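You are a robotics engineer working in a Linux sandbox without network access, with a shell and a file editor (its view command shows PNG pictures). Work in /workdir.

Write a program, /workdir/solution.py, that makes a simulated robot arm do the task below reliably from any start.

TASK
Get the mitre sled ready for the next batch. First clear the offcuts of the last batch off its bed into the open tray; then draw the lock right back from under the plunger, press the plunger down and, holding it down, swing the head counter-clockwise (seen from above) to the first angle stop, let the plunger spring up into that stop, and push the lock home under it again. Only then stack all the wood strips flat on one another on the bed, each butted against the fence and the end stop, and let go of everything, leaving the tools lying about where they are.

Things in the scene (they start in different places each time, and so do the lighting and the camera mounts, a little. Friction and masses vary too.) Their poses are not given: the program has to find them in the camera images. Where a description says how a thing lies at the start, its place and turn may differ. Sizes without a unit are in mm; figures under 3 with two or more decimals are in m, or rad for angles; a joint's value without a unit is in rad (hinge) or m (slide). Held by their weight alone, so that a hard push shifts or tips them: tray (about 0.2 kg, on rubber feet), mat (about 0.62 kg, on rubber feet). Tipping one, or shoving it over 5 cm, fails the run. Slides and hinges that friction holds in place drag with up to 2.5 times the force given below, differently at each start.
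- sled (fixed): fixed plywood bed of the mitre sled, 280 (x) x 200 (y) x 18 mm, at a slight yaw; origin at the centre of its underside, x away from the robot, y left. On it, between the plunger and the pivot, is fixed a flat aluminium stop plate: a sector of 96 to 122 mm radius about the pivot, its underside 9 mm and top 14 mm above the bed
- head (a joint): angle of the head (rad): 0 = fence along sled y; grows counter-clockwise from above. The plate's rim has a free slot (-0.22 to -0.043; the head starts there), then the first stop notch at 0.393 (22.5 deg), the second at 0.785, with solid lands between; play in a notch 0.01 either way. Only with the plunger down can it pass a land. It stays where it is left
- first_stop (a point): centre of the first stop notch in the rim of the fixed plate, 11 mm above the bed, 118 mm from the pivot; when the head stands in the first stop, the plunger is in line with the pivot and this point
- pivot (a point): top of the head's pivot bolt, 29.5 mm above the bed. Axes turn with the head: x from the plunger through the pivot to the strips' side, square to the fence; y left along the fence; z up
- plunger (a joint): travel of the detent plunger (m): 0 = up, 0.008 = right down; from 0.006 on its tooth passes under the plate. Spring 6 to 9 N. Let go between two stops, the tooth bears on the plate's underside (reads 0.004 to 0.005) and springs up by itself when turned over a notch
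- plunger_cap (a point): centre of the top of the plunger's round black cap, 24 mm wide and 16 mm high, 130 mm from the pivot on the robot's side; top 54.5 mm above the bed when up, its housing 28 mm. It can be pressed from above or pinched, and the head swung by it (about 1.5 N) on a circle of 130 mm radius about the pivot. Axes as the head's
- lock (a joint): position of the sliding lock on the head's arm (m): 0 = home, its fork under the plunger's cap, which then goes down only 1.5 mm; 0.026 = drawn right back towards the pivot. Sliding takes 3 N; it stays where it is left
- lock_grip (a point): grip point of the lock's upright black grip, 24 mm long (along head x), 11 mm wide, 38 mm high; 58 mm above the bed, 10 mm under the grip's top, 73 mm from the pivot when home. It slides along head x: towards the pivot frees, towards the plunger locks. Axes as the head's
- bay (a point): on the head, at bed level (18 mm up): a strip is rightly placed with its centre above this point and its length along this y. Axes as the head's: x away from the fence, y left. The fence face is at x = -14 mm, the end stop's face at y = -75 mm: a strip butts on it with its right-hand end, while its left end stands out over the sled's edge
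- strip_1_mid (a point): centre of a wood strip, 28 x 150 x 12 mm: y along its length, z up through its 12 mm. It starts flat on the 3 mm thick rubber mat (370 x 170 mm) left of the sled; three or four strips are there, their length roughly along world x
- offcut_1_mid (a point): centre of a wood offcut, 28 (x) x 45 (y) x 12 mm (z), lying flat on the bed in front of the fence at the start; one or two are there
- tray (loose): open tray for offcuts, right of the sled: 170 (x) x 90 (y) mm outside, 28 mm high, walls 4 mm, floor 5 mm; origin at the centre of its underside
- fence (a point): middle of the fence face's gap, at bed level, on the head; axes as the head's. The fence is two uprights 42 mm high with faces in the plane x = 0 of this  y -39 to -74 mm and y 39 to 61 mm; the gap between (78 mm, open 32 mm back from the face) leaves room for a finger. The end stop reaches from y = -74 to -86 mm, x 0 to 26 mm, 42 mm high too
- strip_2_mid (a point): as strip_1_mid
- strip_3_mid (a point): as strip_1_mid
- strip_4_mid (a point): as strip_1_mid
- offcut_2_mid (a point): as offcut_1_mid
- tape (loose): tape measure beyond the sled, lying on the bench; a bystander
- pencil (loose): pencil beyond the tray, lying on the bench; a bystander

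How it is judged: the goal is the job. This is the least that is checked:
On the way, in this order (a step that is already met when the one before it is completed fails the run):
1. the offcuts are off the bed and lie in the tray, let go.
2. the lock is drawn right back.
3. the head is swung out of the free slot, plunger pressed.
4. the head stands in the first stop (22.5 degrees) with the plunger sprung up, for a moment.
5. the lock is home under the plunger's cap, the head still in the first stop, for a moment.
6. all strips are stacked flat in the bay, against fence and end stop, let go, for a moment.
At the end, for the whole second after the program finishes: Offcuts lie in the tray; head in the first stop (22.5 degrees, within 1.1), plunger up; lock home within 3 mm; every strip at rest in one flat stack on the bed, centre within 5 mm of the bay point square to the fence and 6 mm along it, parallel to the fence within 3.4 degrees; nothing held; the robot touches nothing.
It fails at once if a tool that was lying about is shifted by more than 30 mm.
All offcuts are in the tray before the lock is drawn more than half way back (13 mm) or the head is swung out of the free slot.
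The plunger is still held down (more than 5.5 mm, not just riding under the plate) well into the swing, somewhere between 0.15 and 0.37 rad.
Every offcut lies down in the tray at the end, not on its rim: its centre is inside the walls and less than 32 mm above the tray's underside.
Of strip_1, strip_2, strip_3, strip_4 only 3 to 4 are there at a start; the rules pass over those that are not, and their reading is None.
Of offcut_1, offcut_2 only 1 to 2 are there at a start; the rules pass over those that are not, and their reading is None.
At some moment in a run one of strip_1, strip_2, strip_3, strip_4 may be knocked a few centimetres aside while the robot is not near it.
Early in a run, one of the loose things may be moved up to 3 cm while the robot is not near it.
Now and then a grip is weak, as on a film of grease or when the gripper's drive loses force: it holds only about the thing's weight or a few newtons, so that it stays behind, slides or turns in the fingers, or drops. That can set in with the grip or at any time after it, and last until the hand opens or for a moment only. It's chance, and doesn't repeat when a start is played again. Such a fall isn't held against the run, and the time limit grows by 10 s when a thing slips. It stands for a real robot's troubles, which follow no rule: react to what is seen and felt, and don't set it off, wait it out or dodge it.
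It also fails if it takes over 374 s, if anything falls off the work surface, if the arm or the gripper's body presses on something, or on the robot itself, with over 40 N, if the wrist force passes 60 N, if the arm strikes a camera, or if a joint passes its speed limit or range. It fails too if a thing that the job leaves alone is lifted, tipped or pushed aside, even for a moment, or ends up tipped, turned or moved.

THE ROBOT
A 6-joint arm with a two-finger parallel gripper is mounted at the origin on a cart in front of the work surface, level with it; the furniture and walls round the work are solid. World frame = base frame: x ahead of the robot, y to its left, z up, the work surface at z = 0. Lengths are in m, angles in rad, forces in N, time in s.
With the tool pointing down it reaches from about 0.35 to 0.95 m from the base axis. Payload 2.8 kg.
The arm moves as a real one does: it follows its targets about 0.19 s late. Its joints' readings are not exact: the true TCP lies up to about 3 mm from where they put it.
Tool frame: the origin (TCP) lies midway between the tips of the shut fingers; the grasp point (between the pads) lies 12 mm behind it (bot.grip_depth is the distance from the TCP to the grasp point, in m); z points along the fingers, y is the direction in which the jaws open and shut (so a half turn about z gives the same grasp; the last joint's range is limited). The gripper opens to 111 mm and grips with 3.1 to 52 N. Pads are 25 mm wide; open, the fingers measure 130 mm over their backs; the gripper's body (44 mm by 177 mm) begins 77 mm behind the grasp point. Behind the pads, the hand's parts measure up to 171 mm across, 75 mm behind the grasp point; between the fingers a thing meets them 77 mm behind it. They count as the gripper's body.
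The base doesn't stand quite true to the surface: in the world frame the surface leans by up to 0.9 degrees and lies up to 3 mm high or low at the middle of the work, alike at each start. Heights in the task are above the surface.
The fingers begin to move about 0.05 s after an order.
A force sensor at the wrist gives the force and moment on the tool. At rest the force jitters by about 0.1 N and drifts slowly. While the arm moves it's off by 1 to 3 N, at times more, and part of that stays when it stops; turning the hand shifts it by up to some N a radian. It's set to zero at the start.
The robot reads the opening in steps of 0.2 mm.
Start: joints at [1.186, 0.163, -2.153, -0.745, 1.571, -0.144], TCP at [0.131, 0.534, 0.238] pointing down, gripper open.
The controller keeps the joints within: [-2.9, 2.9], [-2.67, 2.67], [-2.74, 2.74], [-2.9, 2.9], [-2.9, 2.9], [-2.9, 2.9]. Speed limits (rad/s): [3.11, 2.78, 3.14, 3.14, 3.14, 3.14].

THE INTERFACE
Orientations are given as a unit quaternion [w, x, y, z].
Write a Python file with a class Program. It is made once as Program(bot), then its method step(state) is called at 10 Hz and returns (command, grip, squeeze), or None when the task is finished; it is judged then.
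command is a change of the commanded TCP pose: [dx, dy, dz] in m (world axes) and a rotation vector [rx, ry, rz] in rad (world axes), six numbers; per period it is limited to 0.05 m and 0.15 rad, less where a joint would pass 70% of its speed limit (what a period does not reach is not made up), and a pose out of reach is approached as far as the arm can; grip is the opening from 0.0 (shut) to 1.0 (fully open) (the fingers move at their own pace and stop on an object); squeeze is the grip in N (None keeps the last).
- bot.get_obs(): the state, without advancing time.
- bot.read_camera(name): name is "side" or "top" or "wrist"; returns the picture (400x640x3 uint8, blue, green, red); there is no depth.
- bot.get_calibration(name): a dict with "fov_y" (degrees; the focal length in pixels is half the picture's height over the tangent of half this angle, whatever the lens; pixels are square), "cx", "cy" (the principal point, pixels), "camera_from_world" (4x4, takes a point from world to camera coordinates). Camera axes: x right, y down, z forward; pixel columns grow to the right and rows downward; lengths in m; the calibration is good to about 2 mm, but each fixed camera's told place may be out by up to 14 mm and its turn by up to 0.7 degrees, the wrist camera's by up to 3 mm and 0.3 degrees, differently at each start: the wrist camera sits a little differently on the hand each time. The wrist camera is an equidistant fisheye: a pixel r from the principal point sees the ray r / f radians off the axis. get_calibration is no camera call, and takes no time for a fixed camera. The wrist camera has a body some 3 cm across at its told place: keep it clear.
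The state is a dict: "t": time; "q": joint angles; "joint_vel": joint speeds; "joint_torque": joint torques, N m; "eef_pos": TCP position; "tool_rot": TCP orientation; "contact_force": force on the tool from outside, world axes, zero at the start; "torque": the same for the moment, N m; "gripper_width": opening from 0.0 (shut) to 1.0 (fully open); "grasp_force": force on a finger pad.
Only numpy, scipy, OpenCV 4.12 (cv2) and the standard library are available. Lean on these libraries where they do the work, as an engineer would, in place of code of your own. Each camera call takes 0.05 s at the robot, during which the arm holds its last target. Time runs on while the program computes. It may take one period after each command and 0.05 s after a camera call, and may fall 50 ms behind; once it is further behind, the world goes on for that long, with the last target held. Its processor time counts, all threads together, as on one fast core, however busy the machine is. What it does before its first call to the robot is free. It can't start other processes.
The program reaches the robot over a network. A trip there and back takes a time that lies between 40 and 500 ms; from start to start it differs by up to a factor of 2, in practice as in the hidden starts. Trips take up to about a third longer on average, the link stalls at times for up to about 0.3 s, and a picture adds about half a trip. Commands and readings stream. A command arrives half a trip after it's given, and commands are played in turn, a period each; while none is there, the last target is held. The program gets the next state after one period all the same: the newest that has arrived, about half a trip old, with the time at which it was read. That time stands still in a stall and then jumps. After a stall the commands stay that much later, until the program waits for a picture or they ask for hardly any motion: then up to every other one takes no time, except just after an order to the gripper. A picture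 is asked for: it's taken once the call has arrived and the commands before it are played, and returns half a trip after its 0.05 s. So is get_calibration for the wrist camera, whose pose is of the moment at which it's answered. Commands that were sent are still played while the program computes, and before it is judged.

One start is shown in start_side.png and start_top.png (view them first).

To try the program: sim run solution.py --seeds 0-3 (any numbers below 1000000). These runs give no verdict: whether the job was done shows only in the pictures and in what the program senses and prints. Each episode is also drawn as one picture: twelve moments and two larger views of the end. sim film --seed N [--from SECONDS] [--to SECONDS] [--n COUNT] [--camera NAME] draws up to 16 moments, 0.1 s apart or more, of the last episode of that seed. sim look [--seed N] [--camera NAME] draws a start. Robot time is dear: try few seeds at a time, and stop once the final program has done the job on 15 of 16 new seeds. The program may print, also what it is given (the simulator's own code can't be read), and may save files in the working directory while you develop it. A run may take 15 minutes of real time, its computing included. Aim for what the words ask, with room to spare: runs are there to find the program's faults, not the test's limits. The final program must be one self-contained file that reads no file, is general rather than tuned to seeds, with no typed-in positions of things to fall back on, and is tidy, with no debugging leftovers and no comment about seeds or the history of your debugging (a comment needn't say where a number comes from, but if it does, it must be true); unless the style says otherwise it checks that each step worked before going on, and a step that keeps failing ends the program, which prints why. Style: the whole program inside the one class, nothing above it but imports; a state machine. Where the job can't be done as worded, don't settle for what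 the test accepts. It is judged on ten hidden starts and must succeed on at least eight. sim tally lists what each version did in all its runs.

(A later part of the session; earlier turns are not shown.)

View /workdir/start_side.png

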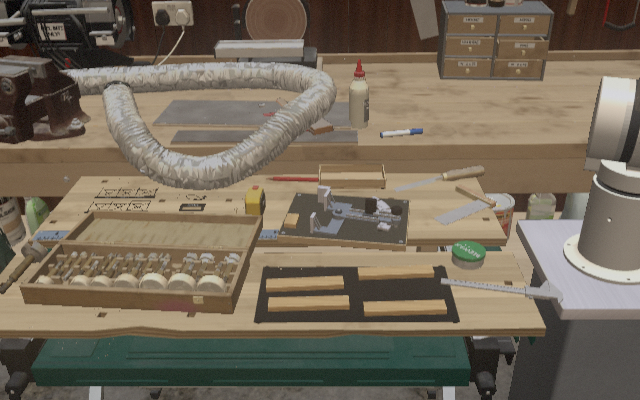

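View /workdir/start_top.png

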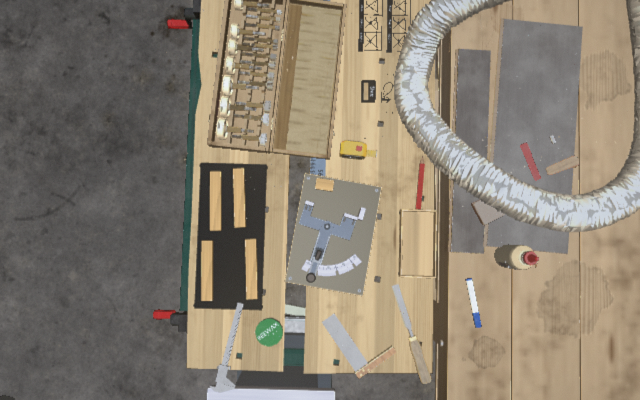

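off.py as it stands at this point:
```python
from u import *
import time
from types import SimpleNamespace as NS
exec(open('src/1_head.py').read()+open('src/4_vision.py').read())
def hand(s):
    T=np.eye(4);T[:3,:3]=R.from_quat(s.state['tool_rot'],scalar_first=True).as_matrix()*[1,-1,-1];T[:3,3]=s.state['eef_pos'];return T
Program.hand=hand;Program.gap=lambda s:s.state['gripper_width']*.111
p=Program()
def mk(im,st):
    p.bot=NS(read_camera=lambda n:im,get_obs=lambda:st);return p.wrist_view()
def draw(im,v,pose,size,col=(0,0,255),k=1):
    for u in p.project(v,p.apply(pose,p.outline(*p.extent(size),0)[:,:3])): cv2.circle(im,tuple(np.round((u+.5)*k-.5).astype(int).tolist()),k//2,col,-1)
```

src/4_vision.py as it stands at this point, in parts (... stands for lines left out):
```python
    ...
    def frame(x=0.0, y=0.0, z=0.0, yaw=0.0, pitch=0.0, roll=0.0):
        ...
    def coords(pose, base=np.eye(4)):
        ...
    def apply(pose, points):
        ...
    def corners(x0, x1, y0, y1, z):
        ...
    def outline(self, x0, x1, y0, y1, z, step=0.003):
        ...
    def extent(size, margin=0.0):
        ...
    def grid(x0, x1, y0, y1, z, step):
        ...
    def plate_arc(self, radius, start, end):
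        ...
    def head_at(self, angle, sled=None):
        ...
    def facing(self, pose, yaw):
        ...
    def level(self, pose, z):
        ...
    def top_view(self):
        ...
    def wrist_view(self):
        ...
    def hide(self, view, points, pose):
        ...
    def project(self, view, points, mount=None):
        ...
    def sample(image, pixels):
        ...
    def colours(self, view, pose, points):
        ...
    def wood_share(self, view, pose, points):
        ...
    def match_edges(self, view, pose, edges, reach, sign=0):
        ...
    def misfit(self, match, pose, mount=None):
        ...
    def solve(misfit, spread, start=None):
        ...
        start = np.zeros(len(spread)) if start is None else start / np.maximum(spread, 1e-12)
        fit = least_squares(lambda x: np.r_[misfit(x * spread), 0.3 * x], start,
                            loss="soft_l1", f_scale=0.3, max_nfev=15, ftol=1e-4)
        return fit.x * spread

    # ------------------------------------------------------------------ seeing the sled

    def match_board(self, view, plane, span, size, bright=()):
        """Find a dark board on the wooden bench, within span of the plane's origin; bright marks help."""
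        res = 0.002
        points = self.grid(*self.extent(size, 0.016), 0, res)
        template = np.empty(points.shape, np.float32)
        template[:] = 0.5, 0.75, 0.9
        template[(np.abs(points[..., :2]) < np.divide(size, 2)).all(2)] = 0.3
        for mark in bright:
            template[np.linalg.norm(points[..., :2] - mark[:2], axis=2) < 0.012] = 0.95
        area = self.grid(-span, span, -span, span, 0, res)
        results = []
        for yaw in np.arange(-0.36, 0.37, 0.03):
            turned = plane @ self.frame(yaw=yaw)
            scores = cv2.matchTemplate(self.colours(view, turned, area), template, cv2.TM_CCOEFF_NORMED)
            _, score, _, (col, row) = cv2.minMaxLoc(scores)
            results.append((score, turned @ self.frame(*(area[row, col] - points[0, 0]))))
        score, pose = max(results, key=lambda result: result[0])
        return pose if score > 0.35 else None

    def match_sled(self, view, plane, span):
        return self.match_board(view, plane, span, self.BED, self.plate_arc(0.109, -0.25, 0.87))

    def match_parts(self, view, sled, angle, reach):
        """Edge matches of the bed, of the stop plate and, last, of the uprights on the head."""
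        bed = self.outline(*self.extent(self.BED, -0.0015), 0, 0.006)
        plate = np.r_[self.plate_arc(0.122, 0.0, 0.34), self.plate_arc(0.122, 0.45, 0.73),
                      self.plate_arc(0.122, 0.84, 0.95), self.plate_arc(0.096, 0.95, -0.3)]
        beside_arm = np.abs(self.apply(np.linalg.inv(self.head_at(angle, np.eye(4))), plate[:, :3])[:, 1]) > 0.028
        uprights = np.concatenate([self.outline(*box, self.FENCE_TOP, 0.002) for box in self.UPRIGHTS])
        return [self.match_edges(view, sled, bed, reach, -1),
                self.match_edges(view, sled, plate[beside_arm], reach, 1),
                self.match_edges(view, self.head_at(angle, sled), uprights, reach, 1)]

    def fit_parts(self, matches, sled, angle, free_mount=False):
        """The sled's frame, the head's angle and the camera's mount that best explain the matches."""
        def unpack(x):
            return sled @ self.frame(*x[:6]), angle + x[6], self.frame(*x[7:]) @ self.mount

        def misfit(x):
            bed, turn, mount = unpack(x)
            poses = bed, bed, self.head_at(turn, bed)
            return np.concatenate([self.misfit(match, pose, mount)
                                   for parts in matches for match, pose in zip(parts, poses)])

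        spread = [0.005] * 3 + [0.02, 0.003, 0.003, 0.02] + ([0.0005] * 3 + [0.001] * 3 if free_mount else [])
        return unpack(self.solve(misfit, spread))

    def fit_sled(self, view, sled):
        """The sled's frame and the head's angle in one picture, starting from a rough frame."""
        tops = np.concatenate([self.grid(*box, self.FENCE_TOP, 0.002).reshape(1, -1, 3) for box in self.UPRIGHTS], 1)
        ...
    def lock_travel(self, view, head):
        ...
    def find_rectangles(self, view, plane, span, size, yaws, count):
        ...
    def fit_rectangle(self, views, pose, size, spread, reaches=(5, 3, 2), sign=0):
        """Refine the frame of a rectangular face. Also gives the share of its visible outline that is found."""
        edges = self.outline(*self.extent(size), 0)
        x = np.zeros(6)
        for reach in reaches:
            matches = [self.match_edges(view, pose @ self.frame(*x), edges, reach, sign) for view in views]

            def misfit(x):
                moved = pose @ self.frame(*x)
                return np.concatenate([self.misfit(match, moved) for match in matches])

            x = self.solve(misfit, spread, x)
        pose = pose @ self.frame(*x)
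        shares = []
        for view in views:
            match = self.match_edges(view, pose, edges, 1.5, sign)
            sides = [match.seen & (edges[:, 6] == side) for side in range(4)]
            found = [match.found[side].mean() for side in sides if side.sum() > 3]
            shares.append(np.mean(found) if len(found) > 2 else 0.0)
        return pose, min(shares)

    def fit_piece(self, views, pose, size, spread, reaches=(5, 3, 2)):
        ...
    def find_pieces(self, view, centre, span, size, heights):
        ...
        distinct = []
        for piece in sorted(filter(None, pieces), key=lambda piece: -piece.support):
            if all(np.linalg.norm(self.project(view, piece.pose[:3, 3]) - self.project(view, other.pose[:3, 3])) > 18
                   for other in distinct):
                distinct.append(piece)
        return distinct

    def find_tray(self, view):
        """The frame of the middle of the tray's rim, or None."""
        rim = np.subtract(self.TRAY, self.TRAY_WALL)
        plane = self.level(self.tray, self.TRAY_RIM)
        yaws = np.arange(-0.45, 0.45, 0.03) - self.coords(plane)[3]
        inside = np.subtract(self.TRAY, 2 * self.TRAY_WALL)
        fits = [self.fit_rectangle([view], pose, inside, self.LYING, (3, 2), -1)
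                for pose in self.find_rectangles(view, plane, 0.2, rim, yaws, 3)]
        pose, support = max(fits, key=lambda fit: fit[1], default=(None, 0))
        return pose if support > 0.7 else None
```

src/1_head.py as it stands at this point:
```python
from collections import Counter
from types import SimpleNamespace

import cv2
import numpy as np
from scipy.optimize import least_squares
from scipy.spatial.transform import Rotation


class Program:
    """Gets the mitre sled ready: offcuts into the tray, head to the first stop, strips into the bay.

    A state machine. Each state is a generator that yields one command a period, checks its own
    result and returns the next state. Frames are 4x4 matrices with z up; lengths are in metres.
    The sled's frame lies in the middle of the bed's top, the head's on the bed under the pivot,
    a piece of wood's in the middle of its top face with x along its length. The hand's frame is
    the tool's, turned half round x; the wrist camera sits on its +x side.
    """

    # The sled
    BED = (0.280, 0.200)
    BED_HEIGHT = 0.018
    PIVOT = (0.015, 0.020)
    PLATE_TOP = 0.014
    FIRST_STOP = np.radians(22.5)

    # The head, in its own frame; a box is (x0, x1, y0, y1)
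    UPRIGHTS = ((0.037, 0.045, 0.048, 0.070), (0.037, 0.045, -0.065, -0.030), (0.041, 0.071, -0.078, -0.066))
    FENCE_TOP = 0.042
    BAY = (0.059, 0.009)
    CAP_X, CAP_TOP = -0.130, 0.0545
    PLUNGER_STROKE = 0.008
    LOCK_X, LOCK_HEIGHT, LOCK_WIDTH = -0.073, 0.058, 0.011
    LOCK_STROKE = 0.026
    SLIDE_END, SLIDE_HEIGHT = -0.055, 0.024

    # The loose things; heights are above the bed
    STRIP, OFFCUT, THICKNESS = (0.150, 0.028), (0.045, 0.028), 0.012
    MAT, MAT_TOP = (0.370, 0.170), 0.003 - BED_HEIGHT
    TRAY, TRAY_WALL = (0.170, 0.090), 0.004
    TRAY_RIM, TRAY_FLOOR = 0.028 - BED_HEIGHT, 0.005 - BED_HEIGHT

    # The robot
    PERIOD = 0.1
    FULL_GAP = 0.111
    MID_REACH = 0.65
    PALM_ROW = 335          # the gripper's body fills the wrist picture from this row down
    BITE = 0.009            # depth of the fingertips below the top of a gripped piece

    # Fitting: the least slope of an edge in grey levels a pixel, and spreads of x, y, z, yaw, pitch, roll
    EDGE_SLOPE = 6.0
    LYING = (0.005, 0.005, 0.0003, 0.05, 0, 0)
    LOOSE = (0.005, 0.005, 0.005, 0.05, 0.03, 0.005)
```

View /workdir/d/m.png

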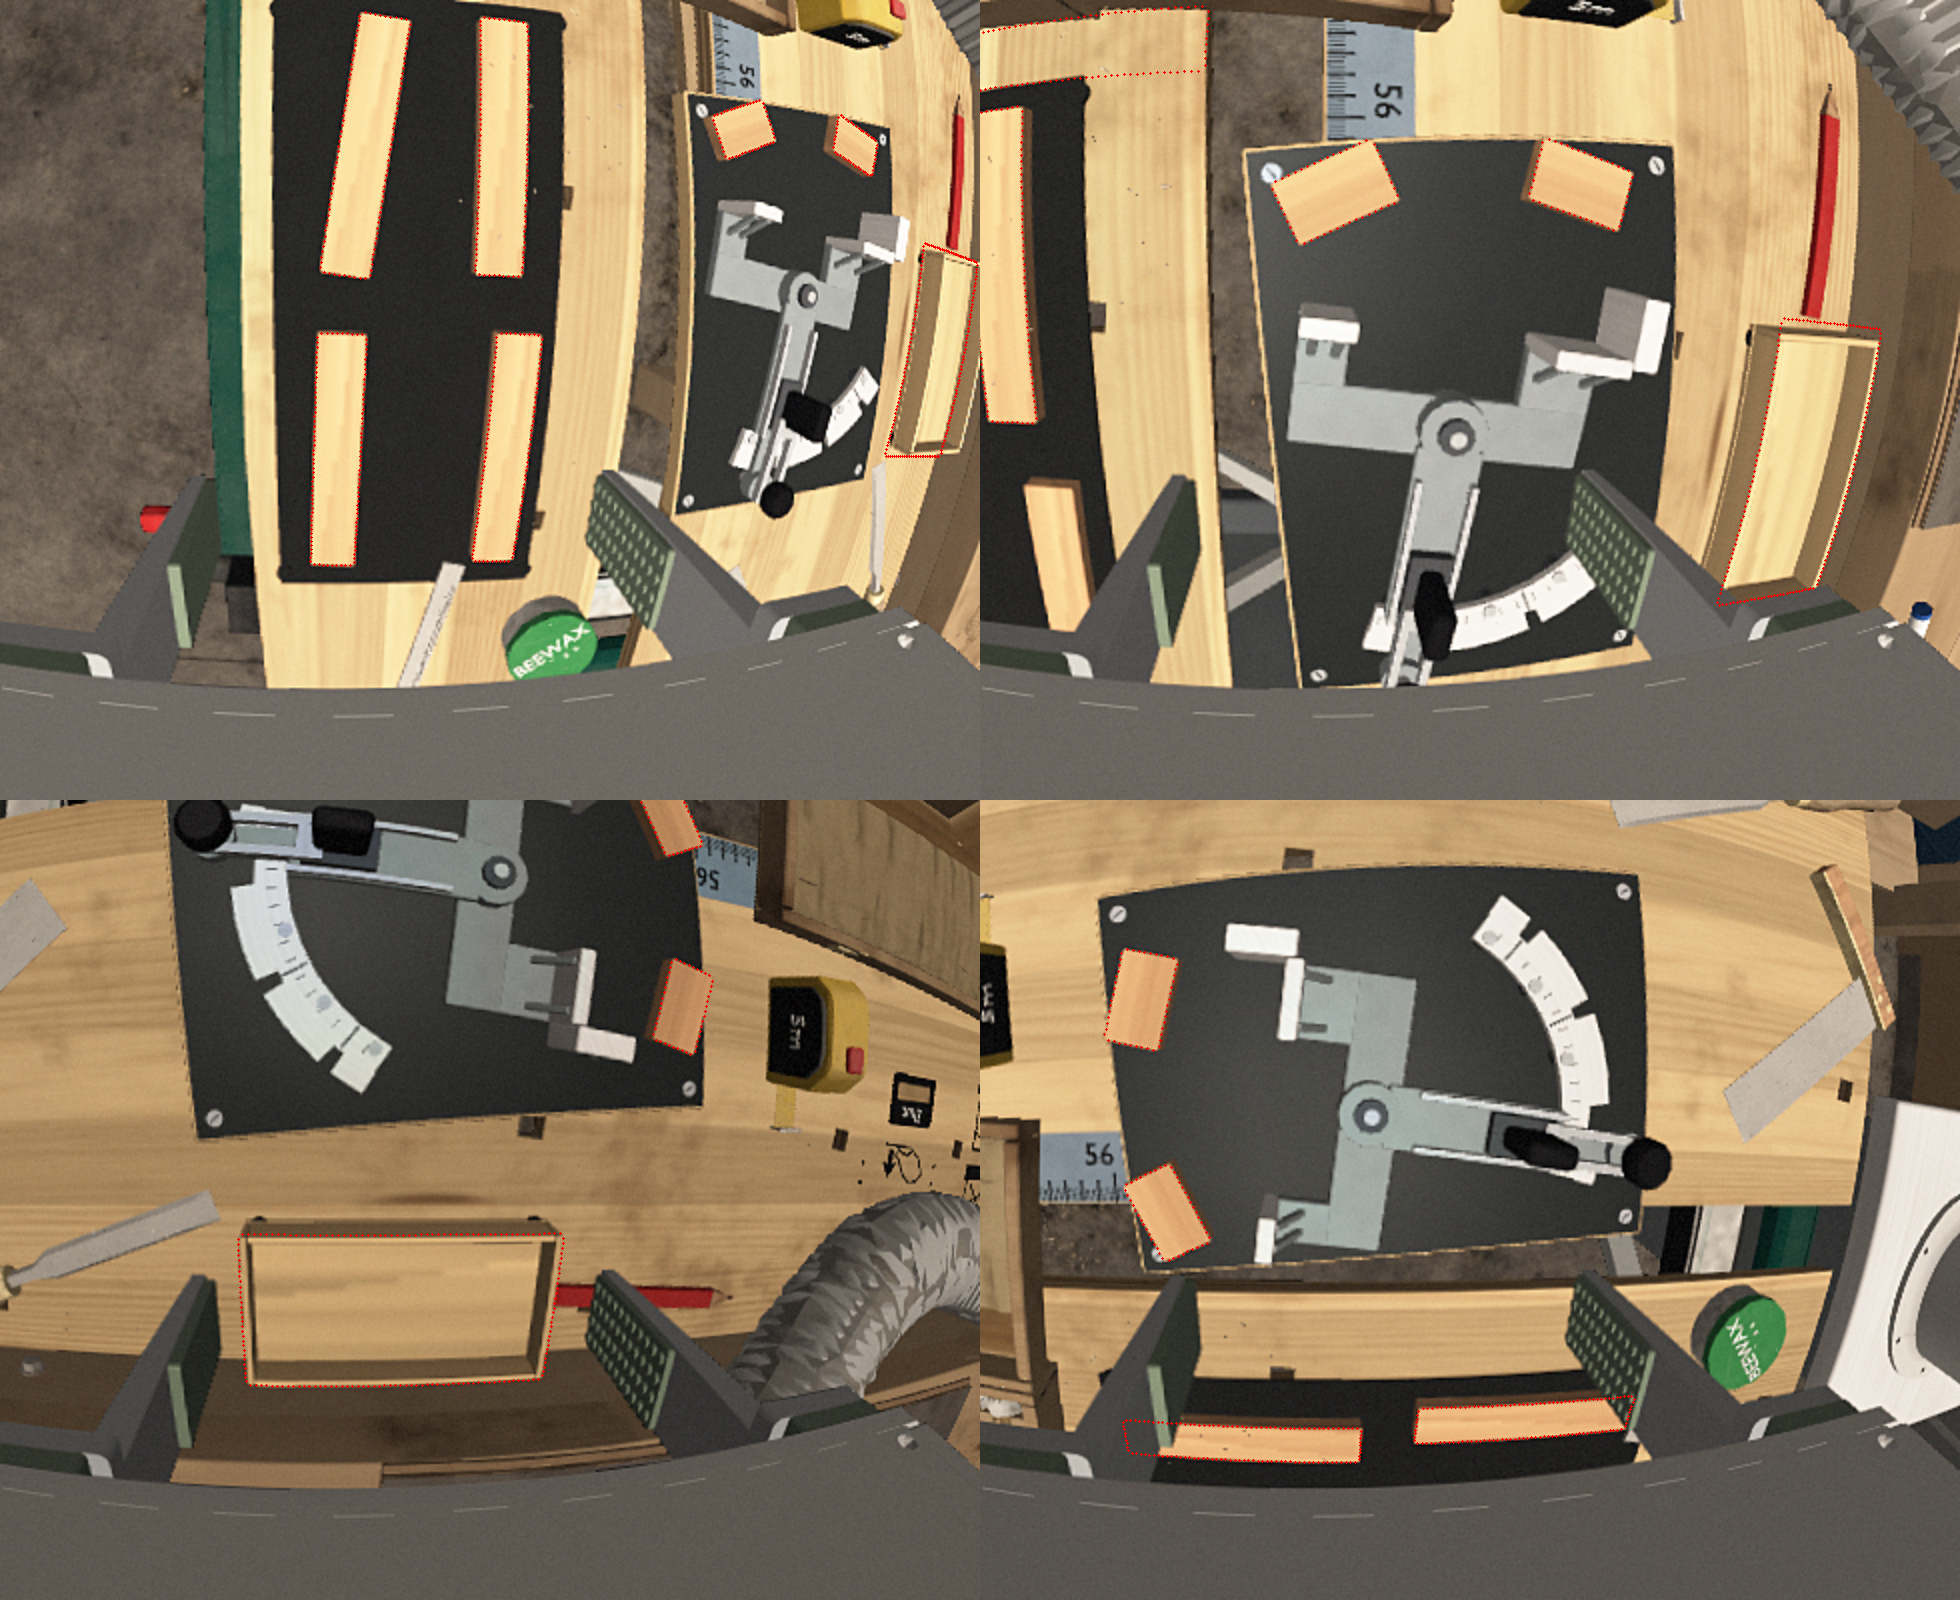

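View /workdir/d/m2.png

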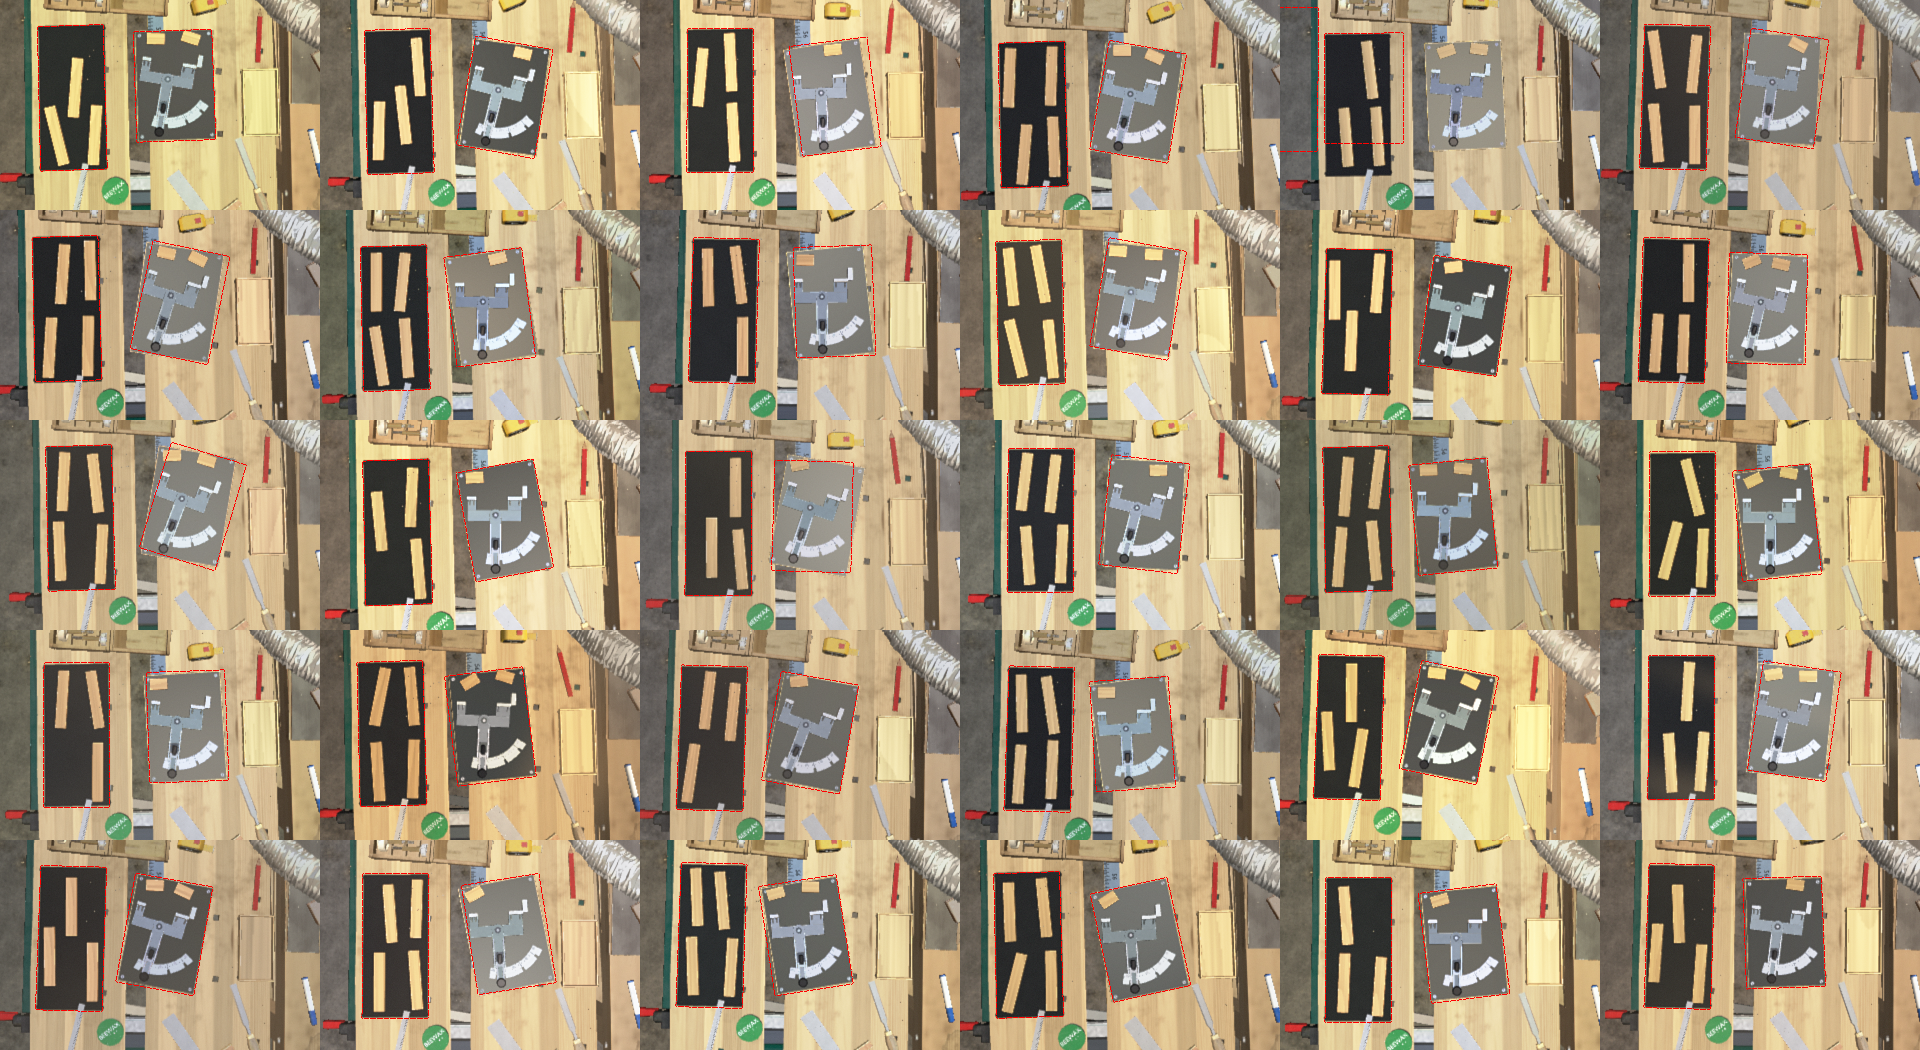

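```bash
cd /workdir; python3 - <<'E'
s=open('src/4_vision.py').read()
a=s.index('    def match_board');b=s.index('    def match_parts')
s=s[:a]+'''    def match_board(self, view, plane, span, size, shade, res, bright=()):
        """Find a grey board of some shade on the wooden bench, within span of the plane's origin."""
        def blue_and_warmth(image):
            return cv2.transform(image, np.array([[1.0, 0, 0], [-1.5, 0, 1.5]]))

        points = self.grid(*self.extent(size, 0.016), 0, res)
        template = np.full(points.shape, (120, 180, 220), np.float32)
        template[(np.abs(points[..., :2]) < np.divide(size, 2)).all(2)] = shade
        for mark in bright:
            template[np.linalg.norm(points[..., :2] - mark[:2], axis=2) < 0.012] = 240
        area = self.grid(-span, span, -span, span, 0, res)
        results = []
        for yaw in np.arange(-0.36, 0.37, 0.03):
            turned = plane @ self.frame(yaw=yaw)
            scores = cv2.matchTemplate(blue_and_warmth(self.colours(view, turned, area)),
                                       blue_and_warmth(template), cv2.TM_CCOEFF_NORMED)
            _, score, _, (col, row) = cv2.minMaxLoc(scores)
            results.append((score, turned @ self.frame(*(area[row, col] - points[0, 0]))))
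        score, pose = max(results, key=lambda result: result[0])
        return pose if score > 0.3 else None

    def match_mat(self, view, plane, span, res):
        return self.match_board(view, plane, span, self.MAT, 35, res)

    def match_sled(self, view, plane, span, res):
        return self.match_board(view, plane, span, self.BED, 90, res, self.plate_arc(0.109, -0.25, 0.87))

'''+s[b:]
s=s.replace("([0.0005] * 3 + [0.001] * 3 if free_mount else [])","([0.0005] * 3 + [0.0006] * 3 if free_mount else [])")
s=s.replace("shares.append(np.mean(found) if len(found) > 2 else 0.0)","shares.append((np.mean(found) + min(found)) / 2 if len(found) > 2 else 0.0)")
open('src/4_vision.py','w').write(s)
E
cat > src/3_motion.py <<'E'
    # ------------------------------------------------------------------ sensing and moving

    def hand(self):
        pose = self.frame(*self.state["eef_pos"])
        pose[:3, :3] = Rotation.from_quat(self.state["tool_rot"], scalar_first=True).as_matrix() * (1, -1, -1)
        return pose

    def gap(self):
        return self.state["gripper_width"] * self.FULL_GAP

    def force(self):
        return self.state["contact_force"] - self.force_zero

    def send(self, pose):
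        """One period towards a new target for the hand."""
        turn = Rotation.from_matrix(pose[:3, :3] @ self.target[:3, :3].T).as_rotvec()
        command = np.r_[pose[:3, 3] - self.target[:3, 3], turn]
        self.target = pose
        yield command, self.opening / self.FULL_GAP, self.squeeze
        if self.held is not None and self.gap() < 0.6 * self.piece.size[1]:
            raise self.Dropped

    def settle(self):
        """Wait until the readings show the arm at rest after the last command."""
        ready = self.state["t"] + self.trip + 0.4
        while self.state["t"] < ready or (np.abs(self.state["joint_vel"]).max() > 0.012
                                          and self.state["t"] < ready + 1.5):
            yield from self.send(self.target)

    def trim(self):
        """In free air: take out what the arm has stopped short of its target, and zero the force."""
        goal, self.target = self.target, self.hand()
        self.force_zero = np.array(self.state["contact_force"])
        yield from self.send(goal)

    def glide(self, *goals, speed=0.3, limit=25.0):
        """Move smoothly through the goals in turn; back off if the force passes the limit."""
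        for goal in goals:
            start, end = self.coords(self.target), self.coords(goal)
            distance = np.linalg.norm(end[:3] - start[:3])
            turn = np.abs(end[3:] - start[3:]).max()
            duration = max(1.5 * distance / speed, 1.5 * turn / 1.3, np.sqrt(6 * distance / 1.2))
            for u in np.linspace(0, 1, int(duration / self.PERIOD) + 2)[1:]:
                yield from self.send(self.frame(*(start + (end - start) * u * u * (3 - 2 * u))))
                if np.linalg.norm(self.force()) > limit and self.force() @ (end[:3] - start[:3]) < 0:
                    raise self.Blocked

    def move(self, *goals, **options):
        yield from self.glide(*goals, **options)
        yield from self.settle()

    def above(self, pose, z):
        """The pose, raised if need be to at least z above the bed."""
        rise = max(0.0, z - self.coords(pose, self.sled)[2])
        return self.frame(*(rise * self.sled[:3, 2])) @ pose

    def travel(self, goal, z=None):
        """Go to the goal over the top of everything on the sled, or at the given height."""
        z = self.TRAVEL_HEIGHT if z is None else z
        yield from self.move(self.above(self.target, z), self.above(goal, z), goal)

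    def feel(self, direction, distance, threshold, speed=0.003):
        """Creep along a direction until something pushes back, and stop where that began. True on contact."""
        for _ in range(int(distance / speed / self.PERIOD)):
            yield from self.send(self.frame(*(direction * speed * self.PERIOD)) @ self.target)
            if -self.force() @ direction > threshold:
                overrun = (self.target[:3, 3] - self.state["eef_pos"]) @ direction
                yield from self.send(self.frame(*(-overrun * direction)) @ self.target)
                return True
        return False

    def set_jaws(self, opening, squeeze=None):
        """Order an opening and wait until the fingers have stopped."""
        self.opening, self.squeeze = opening, squeeze or self.squeeze
        ready = self.state["t"] + self.trip + 0.3
        while True:
            gap, time = self.gap(), self.state["t"]
            yield from self.send(self.target)
            stopped = self.state["t"] > max(time, ready) and abs(self.gap() - gap) < 0.0003
            there = abs(self.gap() - opening) < 0.002 or (self.gap() > opening and self.state["grasp_force"] > 1)
            if (stopped and there) or self.state["t"] > ready + 1.5:
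                return

    def look_down(self, spot, yaw, height):
        """A picture with the camera straight above a frame's origin and the fingertips at a height above the bed."""
        x, y = self.coords(spot, self.sled)[:2]
        camera = np.linalg.inv(self.mount)[:2, 3]
        yield from self.travel(self.sled @ self.frame(x, y, height, yaw - self.coords(self.sled)[3])
                               @ self.frame(*-camera))
        return self.wrist_view()

E
cat > src/2_states.py <<'E'
    class Failed(Exception):
        """The job cannot go on."""

    class Dropped(Exception):
        """The piece has left the fingers."""

    class Blocked(Exception):
        """A move has met something in its way."""

    def __init__(self, bot):
        cv2.setNumThreads(1)
        self.bot = bot
        self.state = self.target = self.trip = self.lens = self.mount = None
        self.opening, self.squeeze = self.FULL_GAP, 25.0
        self.force_zero = np.zeros(3)
        self.sled = self.angle = self.mat = self.tray = None
        self.piece, self.neighbours = None, []      # the piece being worked on, and those round it
        self.held = None                            # its frame in the hand's while it is gripped
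        self.lost_at = None                         # where a piece last left the fingers
        self.in_tray = self.stacked = self.strips = 0
        self.in_stop = False
        self.machine = self.run()

    def step(self, state):
        self.state = state
        return next(self.machine, None)

    def run(self):
        # state: (how often it may be entered, where to go on after a drop or a blocked move)
        table = {
            self.find_bench: (3, self.find_bench),
            self.survey_sled: (3, self.survey_sled),
            self.touch_bed: (3, self.touch_bed),
            self.check_tray: (10, self.check_tray),
            self.choose_offcut: (10, self.choose_offcut),
            self.pick_offcut: (8, self.choose_offcut),
            self.bin_offcut: (8, self.check_tray),
            self.draw_lock: (4, self.draw_lock),
            self.swing_head: (5, self.swing_head),
            self.push_lock: (4, self.push_lock),
            self.choose_strip: (12, self.choose_strip),
            self.pick_strip: (14, self.check_stack),
            self.carry_strip: (12, self.find_stray),
            self.lay_strip: (10, self.check_stack),
            self.park_strip: (5, self.find_stray),
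            self.check_stack: (16, self.check_stack),
            self.find_stray: (8, self.find_stray),
        }
        visits = Counter()
        current = self.find_bench
        try:
            while current is not None:
                allowed, fallback = table[current]
                visits[current] += 1
                if visits[current] > allowed:
                    raise self.Failed(f"no success in {allowed} tries")
                try:
                    current = yield from current()
                except (self.Dropped, self.Blocked) as mishap:
                    self.say(f"{current.__name__}: {mishap.__doc__}")
                    yield from self.recover(mishap)
                    current = fallback
            self.say(f"done: {self.in_tray} offcut(s) in the tray, head locked, {self.stacked} strips stacked")
        except self.Failed as reason:
            self.say(f"giving up in {current.__name__}: {reason}")

    def say(self, text):
        print(f"[{self.state['t']:5.1f} s] {text}")

    def recover(self, mishap):
        """Ease off, let go and rise clear."""
        if self.held is not None:
            self.lost_at, self.held = self.hand() @ self.held, None
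        if isinstance(mishap, self.Blocked):
            yield from self.send(self.frame(z=0.001) @ self.hand())
            yield from self.set_jaws(min(self.gap() + 0.01, self.FULL_GAP))
        yield from self.move(self.above(self.target, self.TRAVEL_HEIGHT), limit=np.inf)
        yield from self.trim()

    # ------------------------------------------------------------------ states: finding the work

    def find_bench(self):
        """Time the link, and find mat and sled roughly with the top camera."""
        self.lens = self.bot.get_calibration("wrist")
        start = self.bot.get_obs()["t"]
        for _ in range(2):
            self.bot.get_calibration("wrist")
        self.state = self.bot.get_obs()
        self.trip = (self.state["t"] - start) / 2
        self.target = self.hand()
        self.mount = self.lens["camera_from_world"] @ self.target
        view = self.top_view()
        self.mat = self.match_mat(view, self.frame(self.MID_REACH), 0.45, 0.004)
        if self.mat is not None:
            self.sled = self.match_sled(view, self.mat @ self.frame(0, -0.3, self.BED_HEIGHT), 0.28, 0.004)
        yield from self.send(self.target)
        if self.sled is None:
            self.say("the top camera does not show mat and sled")
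            return self.find_bench
        return self.survey_sled

    def survey_sled(self):
        """Measure the sled from three sides, which also shows how the camera sits on the hand."""
        views, matches = [], []
        for x, y, yaw, height in ((-0.03, -0.03, -np.pi / 2, 0.14), (0.08, 0, 0, 0.17), (-0.02, 0.06, np.pi / 2, 0.11)):
            view = yield from self.look_down(self.sled @ self.frame(x, y), yaw, height)
            sled = self.match_sled(view, self.sled, 0.21, 0.002)
            if sled is not None:
                sled, angle = self.fit_sled(view, sled)
            if sled is None:
                self.say("the wrist camera does not show the sled")
                return self.survey_sled
            views.append(view)
            matches.append(self.match_parts(view, sled, angle, 2))
        sled, angle, self.mount = self.fit_parts(matches, sled, angle, free_mount=True)
        if min(part.found.mean() for view in views for part in self.match_parts(view, sled, angle, 2)) < 0.25:
            self.say("the pictures of the sled do not agree")
            return self.survey_sled
        self.sled, self.angle = sled, angle
        return self.touch_bed

    def touch_bed(self):
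        """Touch the bed in the fence's gap: the pictures leave the camera's height on the hand open."""
        spot = self.head_at(self.angle) @ self.frame(self.UPRIGHTS[0][1], self.BAY[1], 0.006, np.pi / 2)
        self.opening = 0.0
        yield from self.travel(spot)
        yield from self.trim()
        if not (yield from self.feel(-spot[:3, 2], 0.016, 2.0)):
            self.say("the bed is not felt where it is seen")
            return self.touch_bed
        error = self.frame(z=self.coords(self.target, self.sled)[2])
        self.sled, self.mount = self.sled @ error, self.mount @ np.linalg.inv(error)
        return self.check_tray

    # ------------------------------------------------------------------ states: the offcuts

    def check_tray(self):
        """Find the tray, to the right of the sled, and the offcuts that lie in it."""
        near = self.sled @ self.frame(y=-self.BED[1]) if self.tray is None else self.tray
        yield from self.glide(self.above(self.target, self.TRAVEL_HEIGHT))
        self.opening = self.FULL_GAP
        view = yield from self.look_down(self.frame(y=0.09) @ near, np.pi / 2, 0.14)
        self.tray = self.find_tray(view, near)
        if self.tray is None:
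            self.say("the tray is not seen")
            return self.check_tray
        return self.choose_offcut

    def choose_offcut(self):
        front = self.sled @ self.frame(0.08)
        view = yield from self.look_down(front @ self.frame(y=0.05), np.pi / 2, 0.11)
        pieces = self.find_pieces(view, front, 0.14, self.OFFCUT, [self.THICKNESS])
        pieces = [piece for piece in pieces if self.over(piece.pose, self.sled, self.BED)]
        if not pieces:
            return self.draw_lock
        self.choose(pieces)
        return self.pick_offcut

    def pick_offcut(self):
        return self.bin_offcut if (yield from self.pick(np.pi / 2)) else self.choose_offcut

    def bin_offcut(self):
        """Carry the offcut over the tray, make sure of the tray's place, and set the offcut down in it."""
        def hand_at(z):
            spot = self.tray @ self.frame(-0.045 + 0.05 * self.in_tray, 0.006, 0, np.pi / 2)
            return self.level(spot, z + self.THICKNESS) @ np.linalg.inv(self.held)

        yield from self.travel(hand_at(self.CARRY_HEIGHT), self.CARRY_HEIGHT)
        tray = self.find_tray(self.wrist_view(), self.tray)
        if tray is not None:
            self.tray = tray
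        yield from self.trim()
        yield from self.move(hand_at(self.CARRY_HEIGHT), hand_at(self.TRAY_FLOOR + 0.004), speed=0.06, limit=6)
        yield from self.trim()
        yield from self.feel(-self.sled[:3, 2], 0.010, 1.5)
        yield from self.release()
        self.in_tray += 1
        return self.check_tray

    # ------------------------------------------------------------------ states: the head

    def read_head(self):
        """Look at the head, note its angle and give the lock's travel."""
        for height in (0.10, 0.12, 0.14):
            head = self.head_at(self.angle)
            yield from self.glide(self.above(self.target, self.TRAVEL_HEIGHT))
            self.opening = self.FULL_GAP
            view = yield from self.look_down(head @ self.frame(0.025), self.coords(head)[3], height)
            sled, angle = self.fit_sled(view, self.sled)
            if sled is not None:
                self.angle = angle
                return self.lock_travel(view, self.head_at(angle, sled))
        raise self.Failed("the head is not seen")

    def slide_lock(self, goal):
        """Grip the lock and slide it until it meets its end at the given travel. True if it is seen there."""
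        if self.lock is None:
            self.lock = yield from self.read_head()
        head = self.head_at(self.angle)
        start, self.lock = self.lock, None
        way = 1 if goal else -1

        def grip_at(travel):
            return head @ self.frame(self.LOCK_X + travel, 0, self.LOCK_HEIGHT - self.bot.grip_depth)

        self.opening = self.LOCK_WIDTH + 0.02
        yield from self.travel(grip_at(start))
        yield from self.trim()
        yield from self.set_jaws(0.0, 25.0)
        yield from self.glide(grip_at(goal - way * 0.001), speed=0.03)
        yield from self.feel(way * head[:3, 0], 0.005, 12.0, 0.002)
        yield from self.set_jaws(self.LOCK_WIDTH + 0.02)
        self.lock = yield from self.read_head()
        self.say(f"lock at {self.lock * 1000:.1f} mm, head at {np.degrees(self.angle):.1f} degrees")
        return abs(self.lock - goal) < 0.0015

    def draw_lock(self):
        return self.swing_head if (yield from self.slide_lock(self.LOCK_STROKE)) else self.draw_lock

    def swing_head(self):
        """Press the plunger right down with the shut fingers, swing the head by it, and feel it spring up."""
        def cap_at(angle, depth):
            return self.head_at(angle) @ self.frame(self.CAP_X, 0, self.CAP_TOP - depth)

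        up = self.sled[:3, 2]
        self.opening = 0.0
        yield from self.travel(cap_at(self.angle, -0.005))
        yield from self.trim()
        yield from self.glide(cap_at(self.angle, self.PLUNGER_STROKE - 0.001), speed=0.015)
        yield from self.feel(-up, 0.005, 12.0, 0.002)
        yield from self.settle()
        depth = self.CAP_TOP - self.coords(self.target, self.sled)[2]
        for angle in np.linspace(self.angle, self.FIRST_STOP, 5 + int(abs(self.FIRST_STOP - self.angle) / 0.015)):
            depth += np.clip(4e-6 * (self.PRESS - self.force() @ up), -1e-4, 1e-4)
            yield from self.send(cap_at(angle, depth))
            if np.linalg.norm(self.force()) > 35:
                raise self.Blocked
        yield from self.settle()
        yield from self.move(cap_at(self.FIRST_STOP, 0.002), speed=0.015)
        sprung = self.force() @ up > 3.0
        self.lock = yield from self.read_head()
        self.say(f"head at {np.degrees(self.angle):.1f} degrees, plunger {'up' if sprung else 'not up'}")
        return self.push_lock if sprung and abs(self.angle - self.FIRST_STOP) < 0.02 else self.swing_head

    def push_lock(self):
        return self.choose_strip if (yield from self.slide_lock(0.0)) else self.push_lock

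    # ------------------------------------------------------------------ states: the strips

    def bay(self, layer):
        """The frame of the strip in a layer of the stack (1 = lowest): x to the end stop, y away from the fence."""
        return self.head_at(self.angle) @ self.frame(*self.BAY, layer * self.THICKNESS, -np.pi / 2)

    def choose_strip(self):
        self.opening = self.FULL_GAP
        view = yield from self.look_down(self.mat @ self.frame(0.11), 0.0, 0.18)
        pieces = self.find_pieces(view, self.mat, 0.24, self.STRIP, [self.MAT_TOP + self.THICKNESS])
        pieces = [piece for piece in pieces if self.over(piece.pose, self.mat, self.MAT)]
        self.strips = max(self.strips, self.stacked + len(pieces))
        if not pieces:
            return self.find_stray
        self.choose(pieces)
        return self.pick_strip

    def pick_strip(self):
        return self.carry_strip if (yield from self.pick(-0.6)) else self.choose_strip

    def carry_strip(self):
        """Bring the strip to the front of the bay, and look at how it sits in the hand and at the stack."""
        front = self.above(self.bay(1) @ self.frame(y=0.046) @ np.linalg.inv(self.held), self.CARRY_HEIGHT)
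        yield from self.travel(front, self.CARRY_HEIGHT)
        view = self.wrist_view()
        piece = self.fit_piece([view], view.hand @ self.held, self.STRIP, self.GRIPPED, (12, 4, 2))
        if piece is not None:
            self.held[0, 3] = self.coords(piece.pose, view.hand)[0]
        return self.lay_strip

    def lay_strip(self):
        """Lower the strip just clear of fence and end stop, then feel for the stack, the fence and the stop."""
        bay = self.bay(self.stacked + 1)
        to_stop, to_fence, down = bay[:3, 0], -bay[:3, 1], -bay[:3, 2]
        start = bay @ self.frame(-0.004, 0.003, 0.003) @ np.linalg.inv(self.held)
        yield from self.trim()
        yield from self.glide(self.above(start, self.CARRY_HEIGHT))
        yield from self.move(start, speed=0.06, limit=6)
        yield from self.trim()
        slack = np.zeros(3)
        for direction in (down, to_stop, to_fence):
            yield from self.feel(direction, 0.009, 1.5)
            slack += 0.0007 * direction
            yield from self.move(self.frame(*(-0.0007 * direction)) @ self.target)
        yield from self.glide(self.frame(*slack) @ self.target, speed=0.005)
        yield from self.release()
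        self.stacked += 1
        return self.check_stack

    def park_strip(self):
        yield

    def find_stray(self):
        raise self.Failed("lost")
        yield

    def check_stack(self):
        bay = self.bay(self.stacked)
        yield from self.glide(self.above(self.target, self.TRAVEL_HEIGHT))
        self.opening = self.FULL_GAP
        view = yield from self.look_down(bay @ self.frame(0.05, 0.02), self.coords(bay)[3], 0.11)
        piece = self.fit_piece([view], bay, self.STRIP, self.LOOSE)
        print(piece and self.coords(piece.pose, bay) * 1000)
        return None if self.stacked == self.strips else self.choose_strip

    # ------------------------------------------------------------------ handling the wood

    def over(self, pose, base, size):
        return bool((np.abs(self.coords(pose, base)[:2]) < np.divide(size, 2)).all())

    def plan_grip(self, piece, others):
        """Where along a piece to grip it, and how much room there is beside it for the fingers."""
        head = self.head_at(self.angle)
        points = [self.apply(head, self.outline(*box, 0)[:, :3]) for box in self.UPRIGHTS]
        points += [self.apply(other.pose, self.outline(*self.extent(other.size), 0)[:, :3])
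                   for other in others if other is not piece and other.height > piece.height - 0.007]
        x, y, _ = self.apply(np.linalg.inv(self.level(piece.pose, 0)), np.concatenate(points)).T
        reach = piece.size[0] / 2 - 0.012
        options = [(shift, np.abs(y[np.abs(x - shift) < 0.016]).min(initial=1) - piece.size[1] / 2)
                   for shift in np.linspace(-reach, reach, 15)]
        return max(options, key=lambda option: min(option[1], 0.012) - 0.03 * abs(option[0]))

    def choose(self, pieces):
        """Take on the piece that lies highest and, among those alike, leaves the fingers most room."""
        top = max(piece.height for piece in pieces)

        def ease(piece):
            shift, room = self.plan_grip(piece, pieces)
            return piece.height > top - 0.005, min(room, 0.015) - 0.1 * abs(shift), -piece.pose[1, 3]

        self.piece, self.neighbours = max(pieces, key=ease), pieces

    def pick(self, yaw):
        """Look closely at the chosen piece, grip it across its width with the hand near a yaw, and lift it."""
        piece = self.piece
        piece.pose = self.facing(piece.pose, yaw)
        self.opening = 0.07
        yield from self.travel(self.above(self.level(piece.pose, piece.height + 0.05), self.TRAVEL_HEIGHT))
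        seen = self.fit_piece([self.wrist_view()], piece.pose, piece.size,
                              self.LYING if piece.size == self.OFFCUT else self.LOOSE, (7, 3, 2))
        if seen is None:
            self.say("the piece is no longer where it was seen")
            return False
        piece.pose = self.level(seen.pose, seen.height)
        shift, room = self.plan_grip(piece, self.neighbours)
        grip = piece.pose @ self.frame(shift, 0, -self.BITE)
        self.opening = piece.size[1] + np.clip(room - 0.007, 0.005, 0.02)
        yield from self.trim()
        yield from self.glide(self.above(grip, self.CARRY_HEIGHT))
        yield from self.move(grip, speed=0.08, limit=8)
        yield from self.set_jaws(0.0, 25.0)
        if abs(self.gap() - piece.size[1]) > 0.003:
            self.say(f"the fingers shut to {self.gap() * 1000:.0f} mm, not on the piece's width")
            yield from self.release()
            return False
        self.held = np.linalg.solve(grip, piece.pose)
        yield from self.glide(self.above(grip, self.CARRY_HEIGHT), speed=0.1)
        return True

    def release(self):
        self.held = None
        yield from self.set_jaws(self.gap() + 0.01)

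E
python3 - <<'E'
s=open('/workdir/src/1_head.py').read()
s=s.replace("    BITE =","    TRAVEL_HEIGHT = 0.085   # of the fingertips above the bed: clears the lock\n    CARRY_HEIGHT = 0.055    # a held piece clears the fence\n    PRESS = 16.0            # N on the plunger while the head is swung\n    BITE =")
s=s.replace("0.03, 0.005)\n","0.03, 0.005)\n    GRIPPED = (0.005, 0.001, 0.0003, 0.01, 0.03, 0)\n")
open('/workdir/src/1_head.py','w').write(s)
s=open('/workdir/src/4_vision.py').read()
s=s.replace("def find_tray(self, view):","def find_tray(self, view, near):").replace("self.level(self.tray, self.TRAY_RIM)","self.level(near, self.TRAY_RIM)")
open('/workdir/src/4_vision.py','w').write(s)
s=open('/workdir/src/2_states.py').read()
s=s.replace("self.in_stop = False","self.lock = None                            # the lock's travel, when last seen")
open('/workdir/src/2_states.py','w').write(s)
E
cat > devtail.py <<'E'

import pickle, os
Base=Program
class Program(Base):
    def __init__(s,bot):
        super().__init__(bot); s.L=[]; s.V=[]; s.tag=''; s.id=None
        np.set_printoptions(precision=1,suppress=True,linewidth=170)
    def where(s):
        g=s.machine;n=[]
        while g is not None and hasattr(g,'gi_code'): n.append(g.gi_code.co_name); g=g.gi_yieldfrom
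        return '/'.join(n[1:-1])
    def top_view(s):
        v=super().top_view()
        if s.id is None: s.id=int(v.image.sum())%100000; print('ID',s.id,'trip',round(s.trip,2)); s.m0=s.mount.copy()
        return v
    def wrist_view(s):
        import sys
        v=super().wrist_view(); f=sys._getframe(1); n=[]
        while f.f_code.co_name!='run': n.append(f.f_code.co_name); f=f.f_back
        s.V.append(dict(t=s.state['t'],tag='/'.join(n[::-1]),image=v.image.round().astype('u1'),clear=v.clear.astype('u1'),hand=v.hand,lens=v.lens,**{k:(None if getattr(s,k) is None else np.copy(getattr(s,k))) for k in('mount','sled','angle','mat','tray','held','stacked')}))
        return v
    def fit_piece(s,views,pose,size,spread,*a,**k):
        import sys
        r=super().fit_piece(views,pose,size,spread,*a,**k); n=sys._getframe(1).f_code.co_name
        if VERB and n in('pick','carry_strip','read_stack','read_hand') and (r or n!='read_stack'): print('    ',round(s.state['t'],1),n,r and (s.coords(r.pose,pose)*1e3,round(float(r.height)*1e3,1),round(float(r.support),2)))
        return r
    def step(s,st):
        r=None
        try:
            s.hook(st)
            r=super().step(st); w=s.where()
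            s.L.append((st,s.target.copy(),w,s.force().copy()))
            if w.split('/')[0]!=s.tag:
                if s.tag=='touch_bed': print('   sled',s.coords(s.sled)*1e3,round(s.angle,3),'mount',s.coords(np.linalg.inv(s.mount)@s.m0)*1e3)
                s.tag=w.split('/')[0]
                if VERB>1: print('  >',round(st['t'],1),s.tag)
            return r
        finally:
            if r is None or (st['t']>370 and not hasattr(s,'dumped')): s.dumped=1; pickle.dump((s.V,s.L),open(f'd/r_{s.id}.pkl','wb'))
    def hook(s,st): pass
VERB=2
E
cat > mk.sh <<'E'
cat src/[1-4]_*.py > solution.py; cat solution.py devtail.py > dev.py
E
sh mk.sh; time sim run dev.py --seeds 0
```

```text
seed 0: ran (243.68 s, 5.6 s of it while the program computed)
  peaks (forces smoothed over 0.04 s; joint_speed as a share of its limit): {'wrist_N': 36.78, 'joint_speed': 0.44}
  printed:
    ID 45144 trip 0.37
      > 0.0 find_bench
      > 1.9 survey_sled
      > 14.1 touch_bed
       sled [ 541.  -158.7   18.    79.3    9.8   -6. ] -0.194 mount [ 2.6  1.8  1.7 -0.4 -1.9 -4.7]
      > 19.1 check_tray
      > 22.0 choose_offcut
      > 24.6 pick_offcut
         27.5 pick (array([ 0.2,  0.4,  0.1, -5.1,  0. , -0. ]), 11.4, 1.0)
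      > 31.4 bin_offcut
      > 41.1 check_tray
      > 43.6 choose_offcut
      > 46.3 pick_offcut
         49.5 pick (array([-1.3,  0.4,  0.8, -3.4,  0. , -0. ]), 11.2, 1.0)
      > 53.5 bin_offcut
      > 63.5 check_tray
      > 65.9 choose_offcut
      > 68.6 draw_lock
    [ 82.6 s] lock at 24.3 mm, head at -11.1 degrees
    [ 91.0 s] lock at 25.0 mm, head at -11.3 degrees
      > 90.6 swing_head
    [ 96.6 s] swing_head: A move has met something in its way.
      > 96.6 recover
      > 99.2 swing_head
    [113.2 s] head at 18.1 degrees, plunger up
    [125.9 s] head at 21.9 degrees, plunger not up
    [138.0 s] head at 22.4 degrees, plunger up
      > 137.4 push_lock
    [141.9 s] push_lock: A move has met something in its way.
      > 141.9 recover
      > 144.2 push_lock
    [155.4 s] lock at 1.3 mm, head at 22.4 degrees
      > 154.8 choose_strip
      > 158.0 pick_strip
         162.4 pick None
    [162.4 s] the piece is no longer where it was seen
      > 161.8 choose_strip
      > 165.3 pick_strip
         169.9 pick None
    [169.9 s] the piece is no longer where it was seen
      > 169.0 choose_strip
      > 172.7 pick_strip
         177.0 pick None
    [177.0 s] the piece is no longer where it was seen
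      > 176.4 choose_strip
      > 179.8 pick_strip
         184.3 pick None
    [184.3 s] the piece is no longer where it was seen
      > 183.6 choose_strip
      > 187.2 pick_strip
         191.5 pick None
    [191.5 s] the piece is no longer where it was seen
      > 190.9 choose_strip
      > 194.3 pick_strip
         198.7 pick None
    [198.7 s] the piece is no longer where it was seen
      > 198.1 choose_strip
      > 201.5 pick_strip
         206.1 pick None
    [206.1 s] the piece is no longer where it was seen
      > 205.4 choose_strip
      > 209.1 pick_strip
         213.4 pick None
    [213.4 s] the piece is no longer where it was seen
      > 212.8 choose_strip
      > 216.2 pick_strip
         220.5 pick None
    [220.5 s] the piece is no longer where it was seen
      > 219.9 choose_strip
      > 223.5 pick_strip
         227.9 pick None
    [227.9 s] the piece is no longer where it was seen
      > 227.2 choose_strip
      > 230.8 pick_strip
         235.0 pick None
    [235.0 s] the piece is no longer where it was seen
      > 234.4 choose_strip
      > 237.8 pick_strip
         242.1 pick None
    [242.1 s] the piece is no longer where it was seen
    [242.1 s] giving up in choose_strip: no success in 12 tries
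      > 241.5 
seed 0 drawn, picture: /workdir/pics/film_5_0.png
1 run

real	4m57.767s
user	0m0.048s
sys	0m0.008s
```

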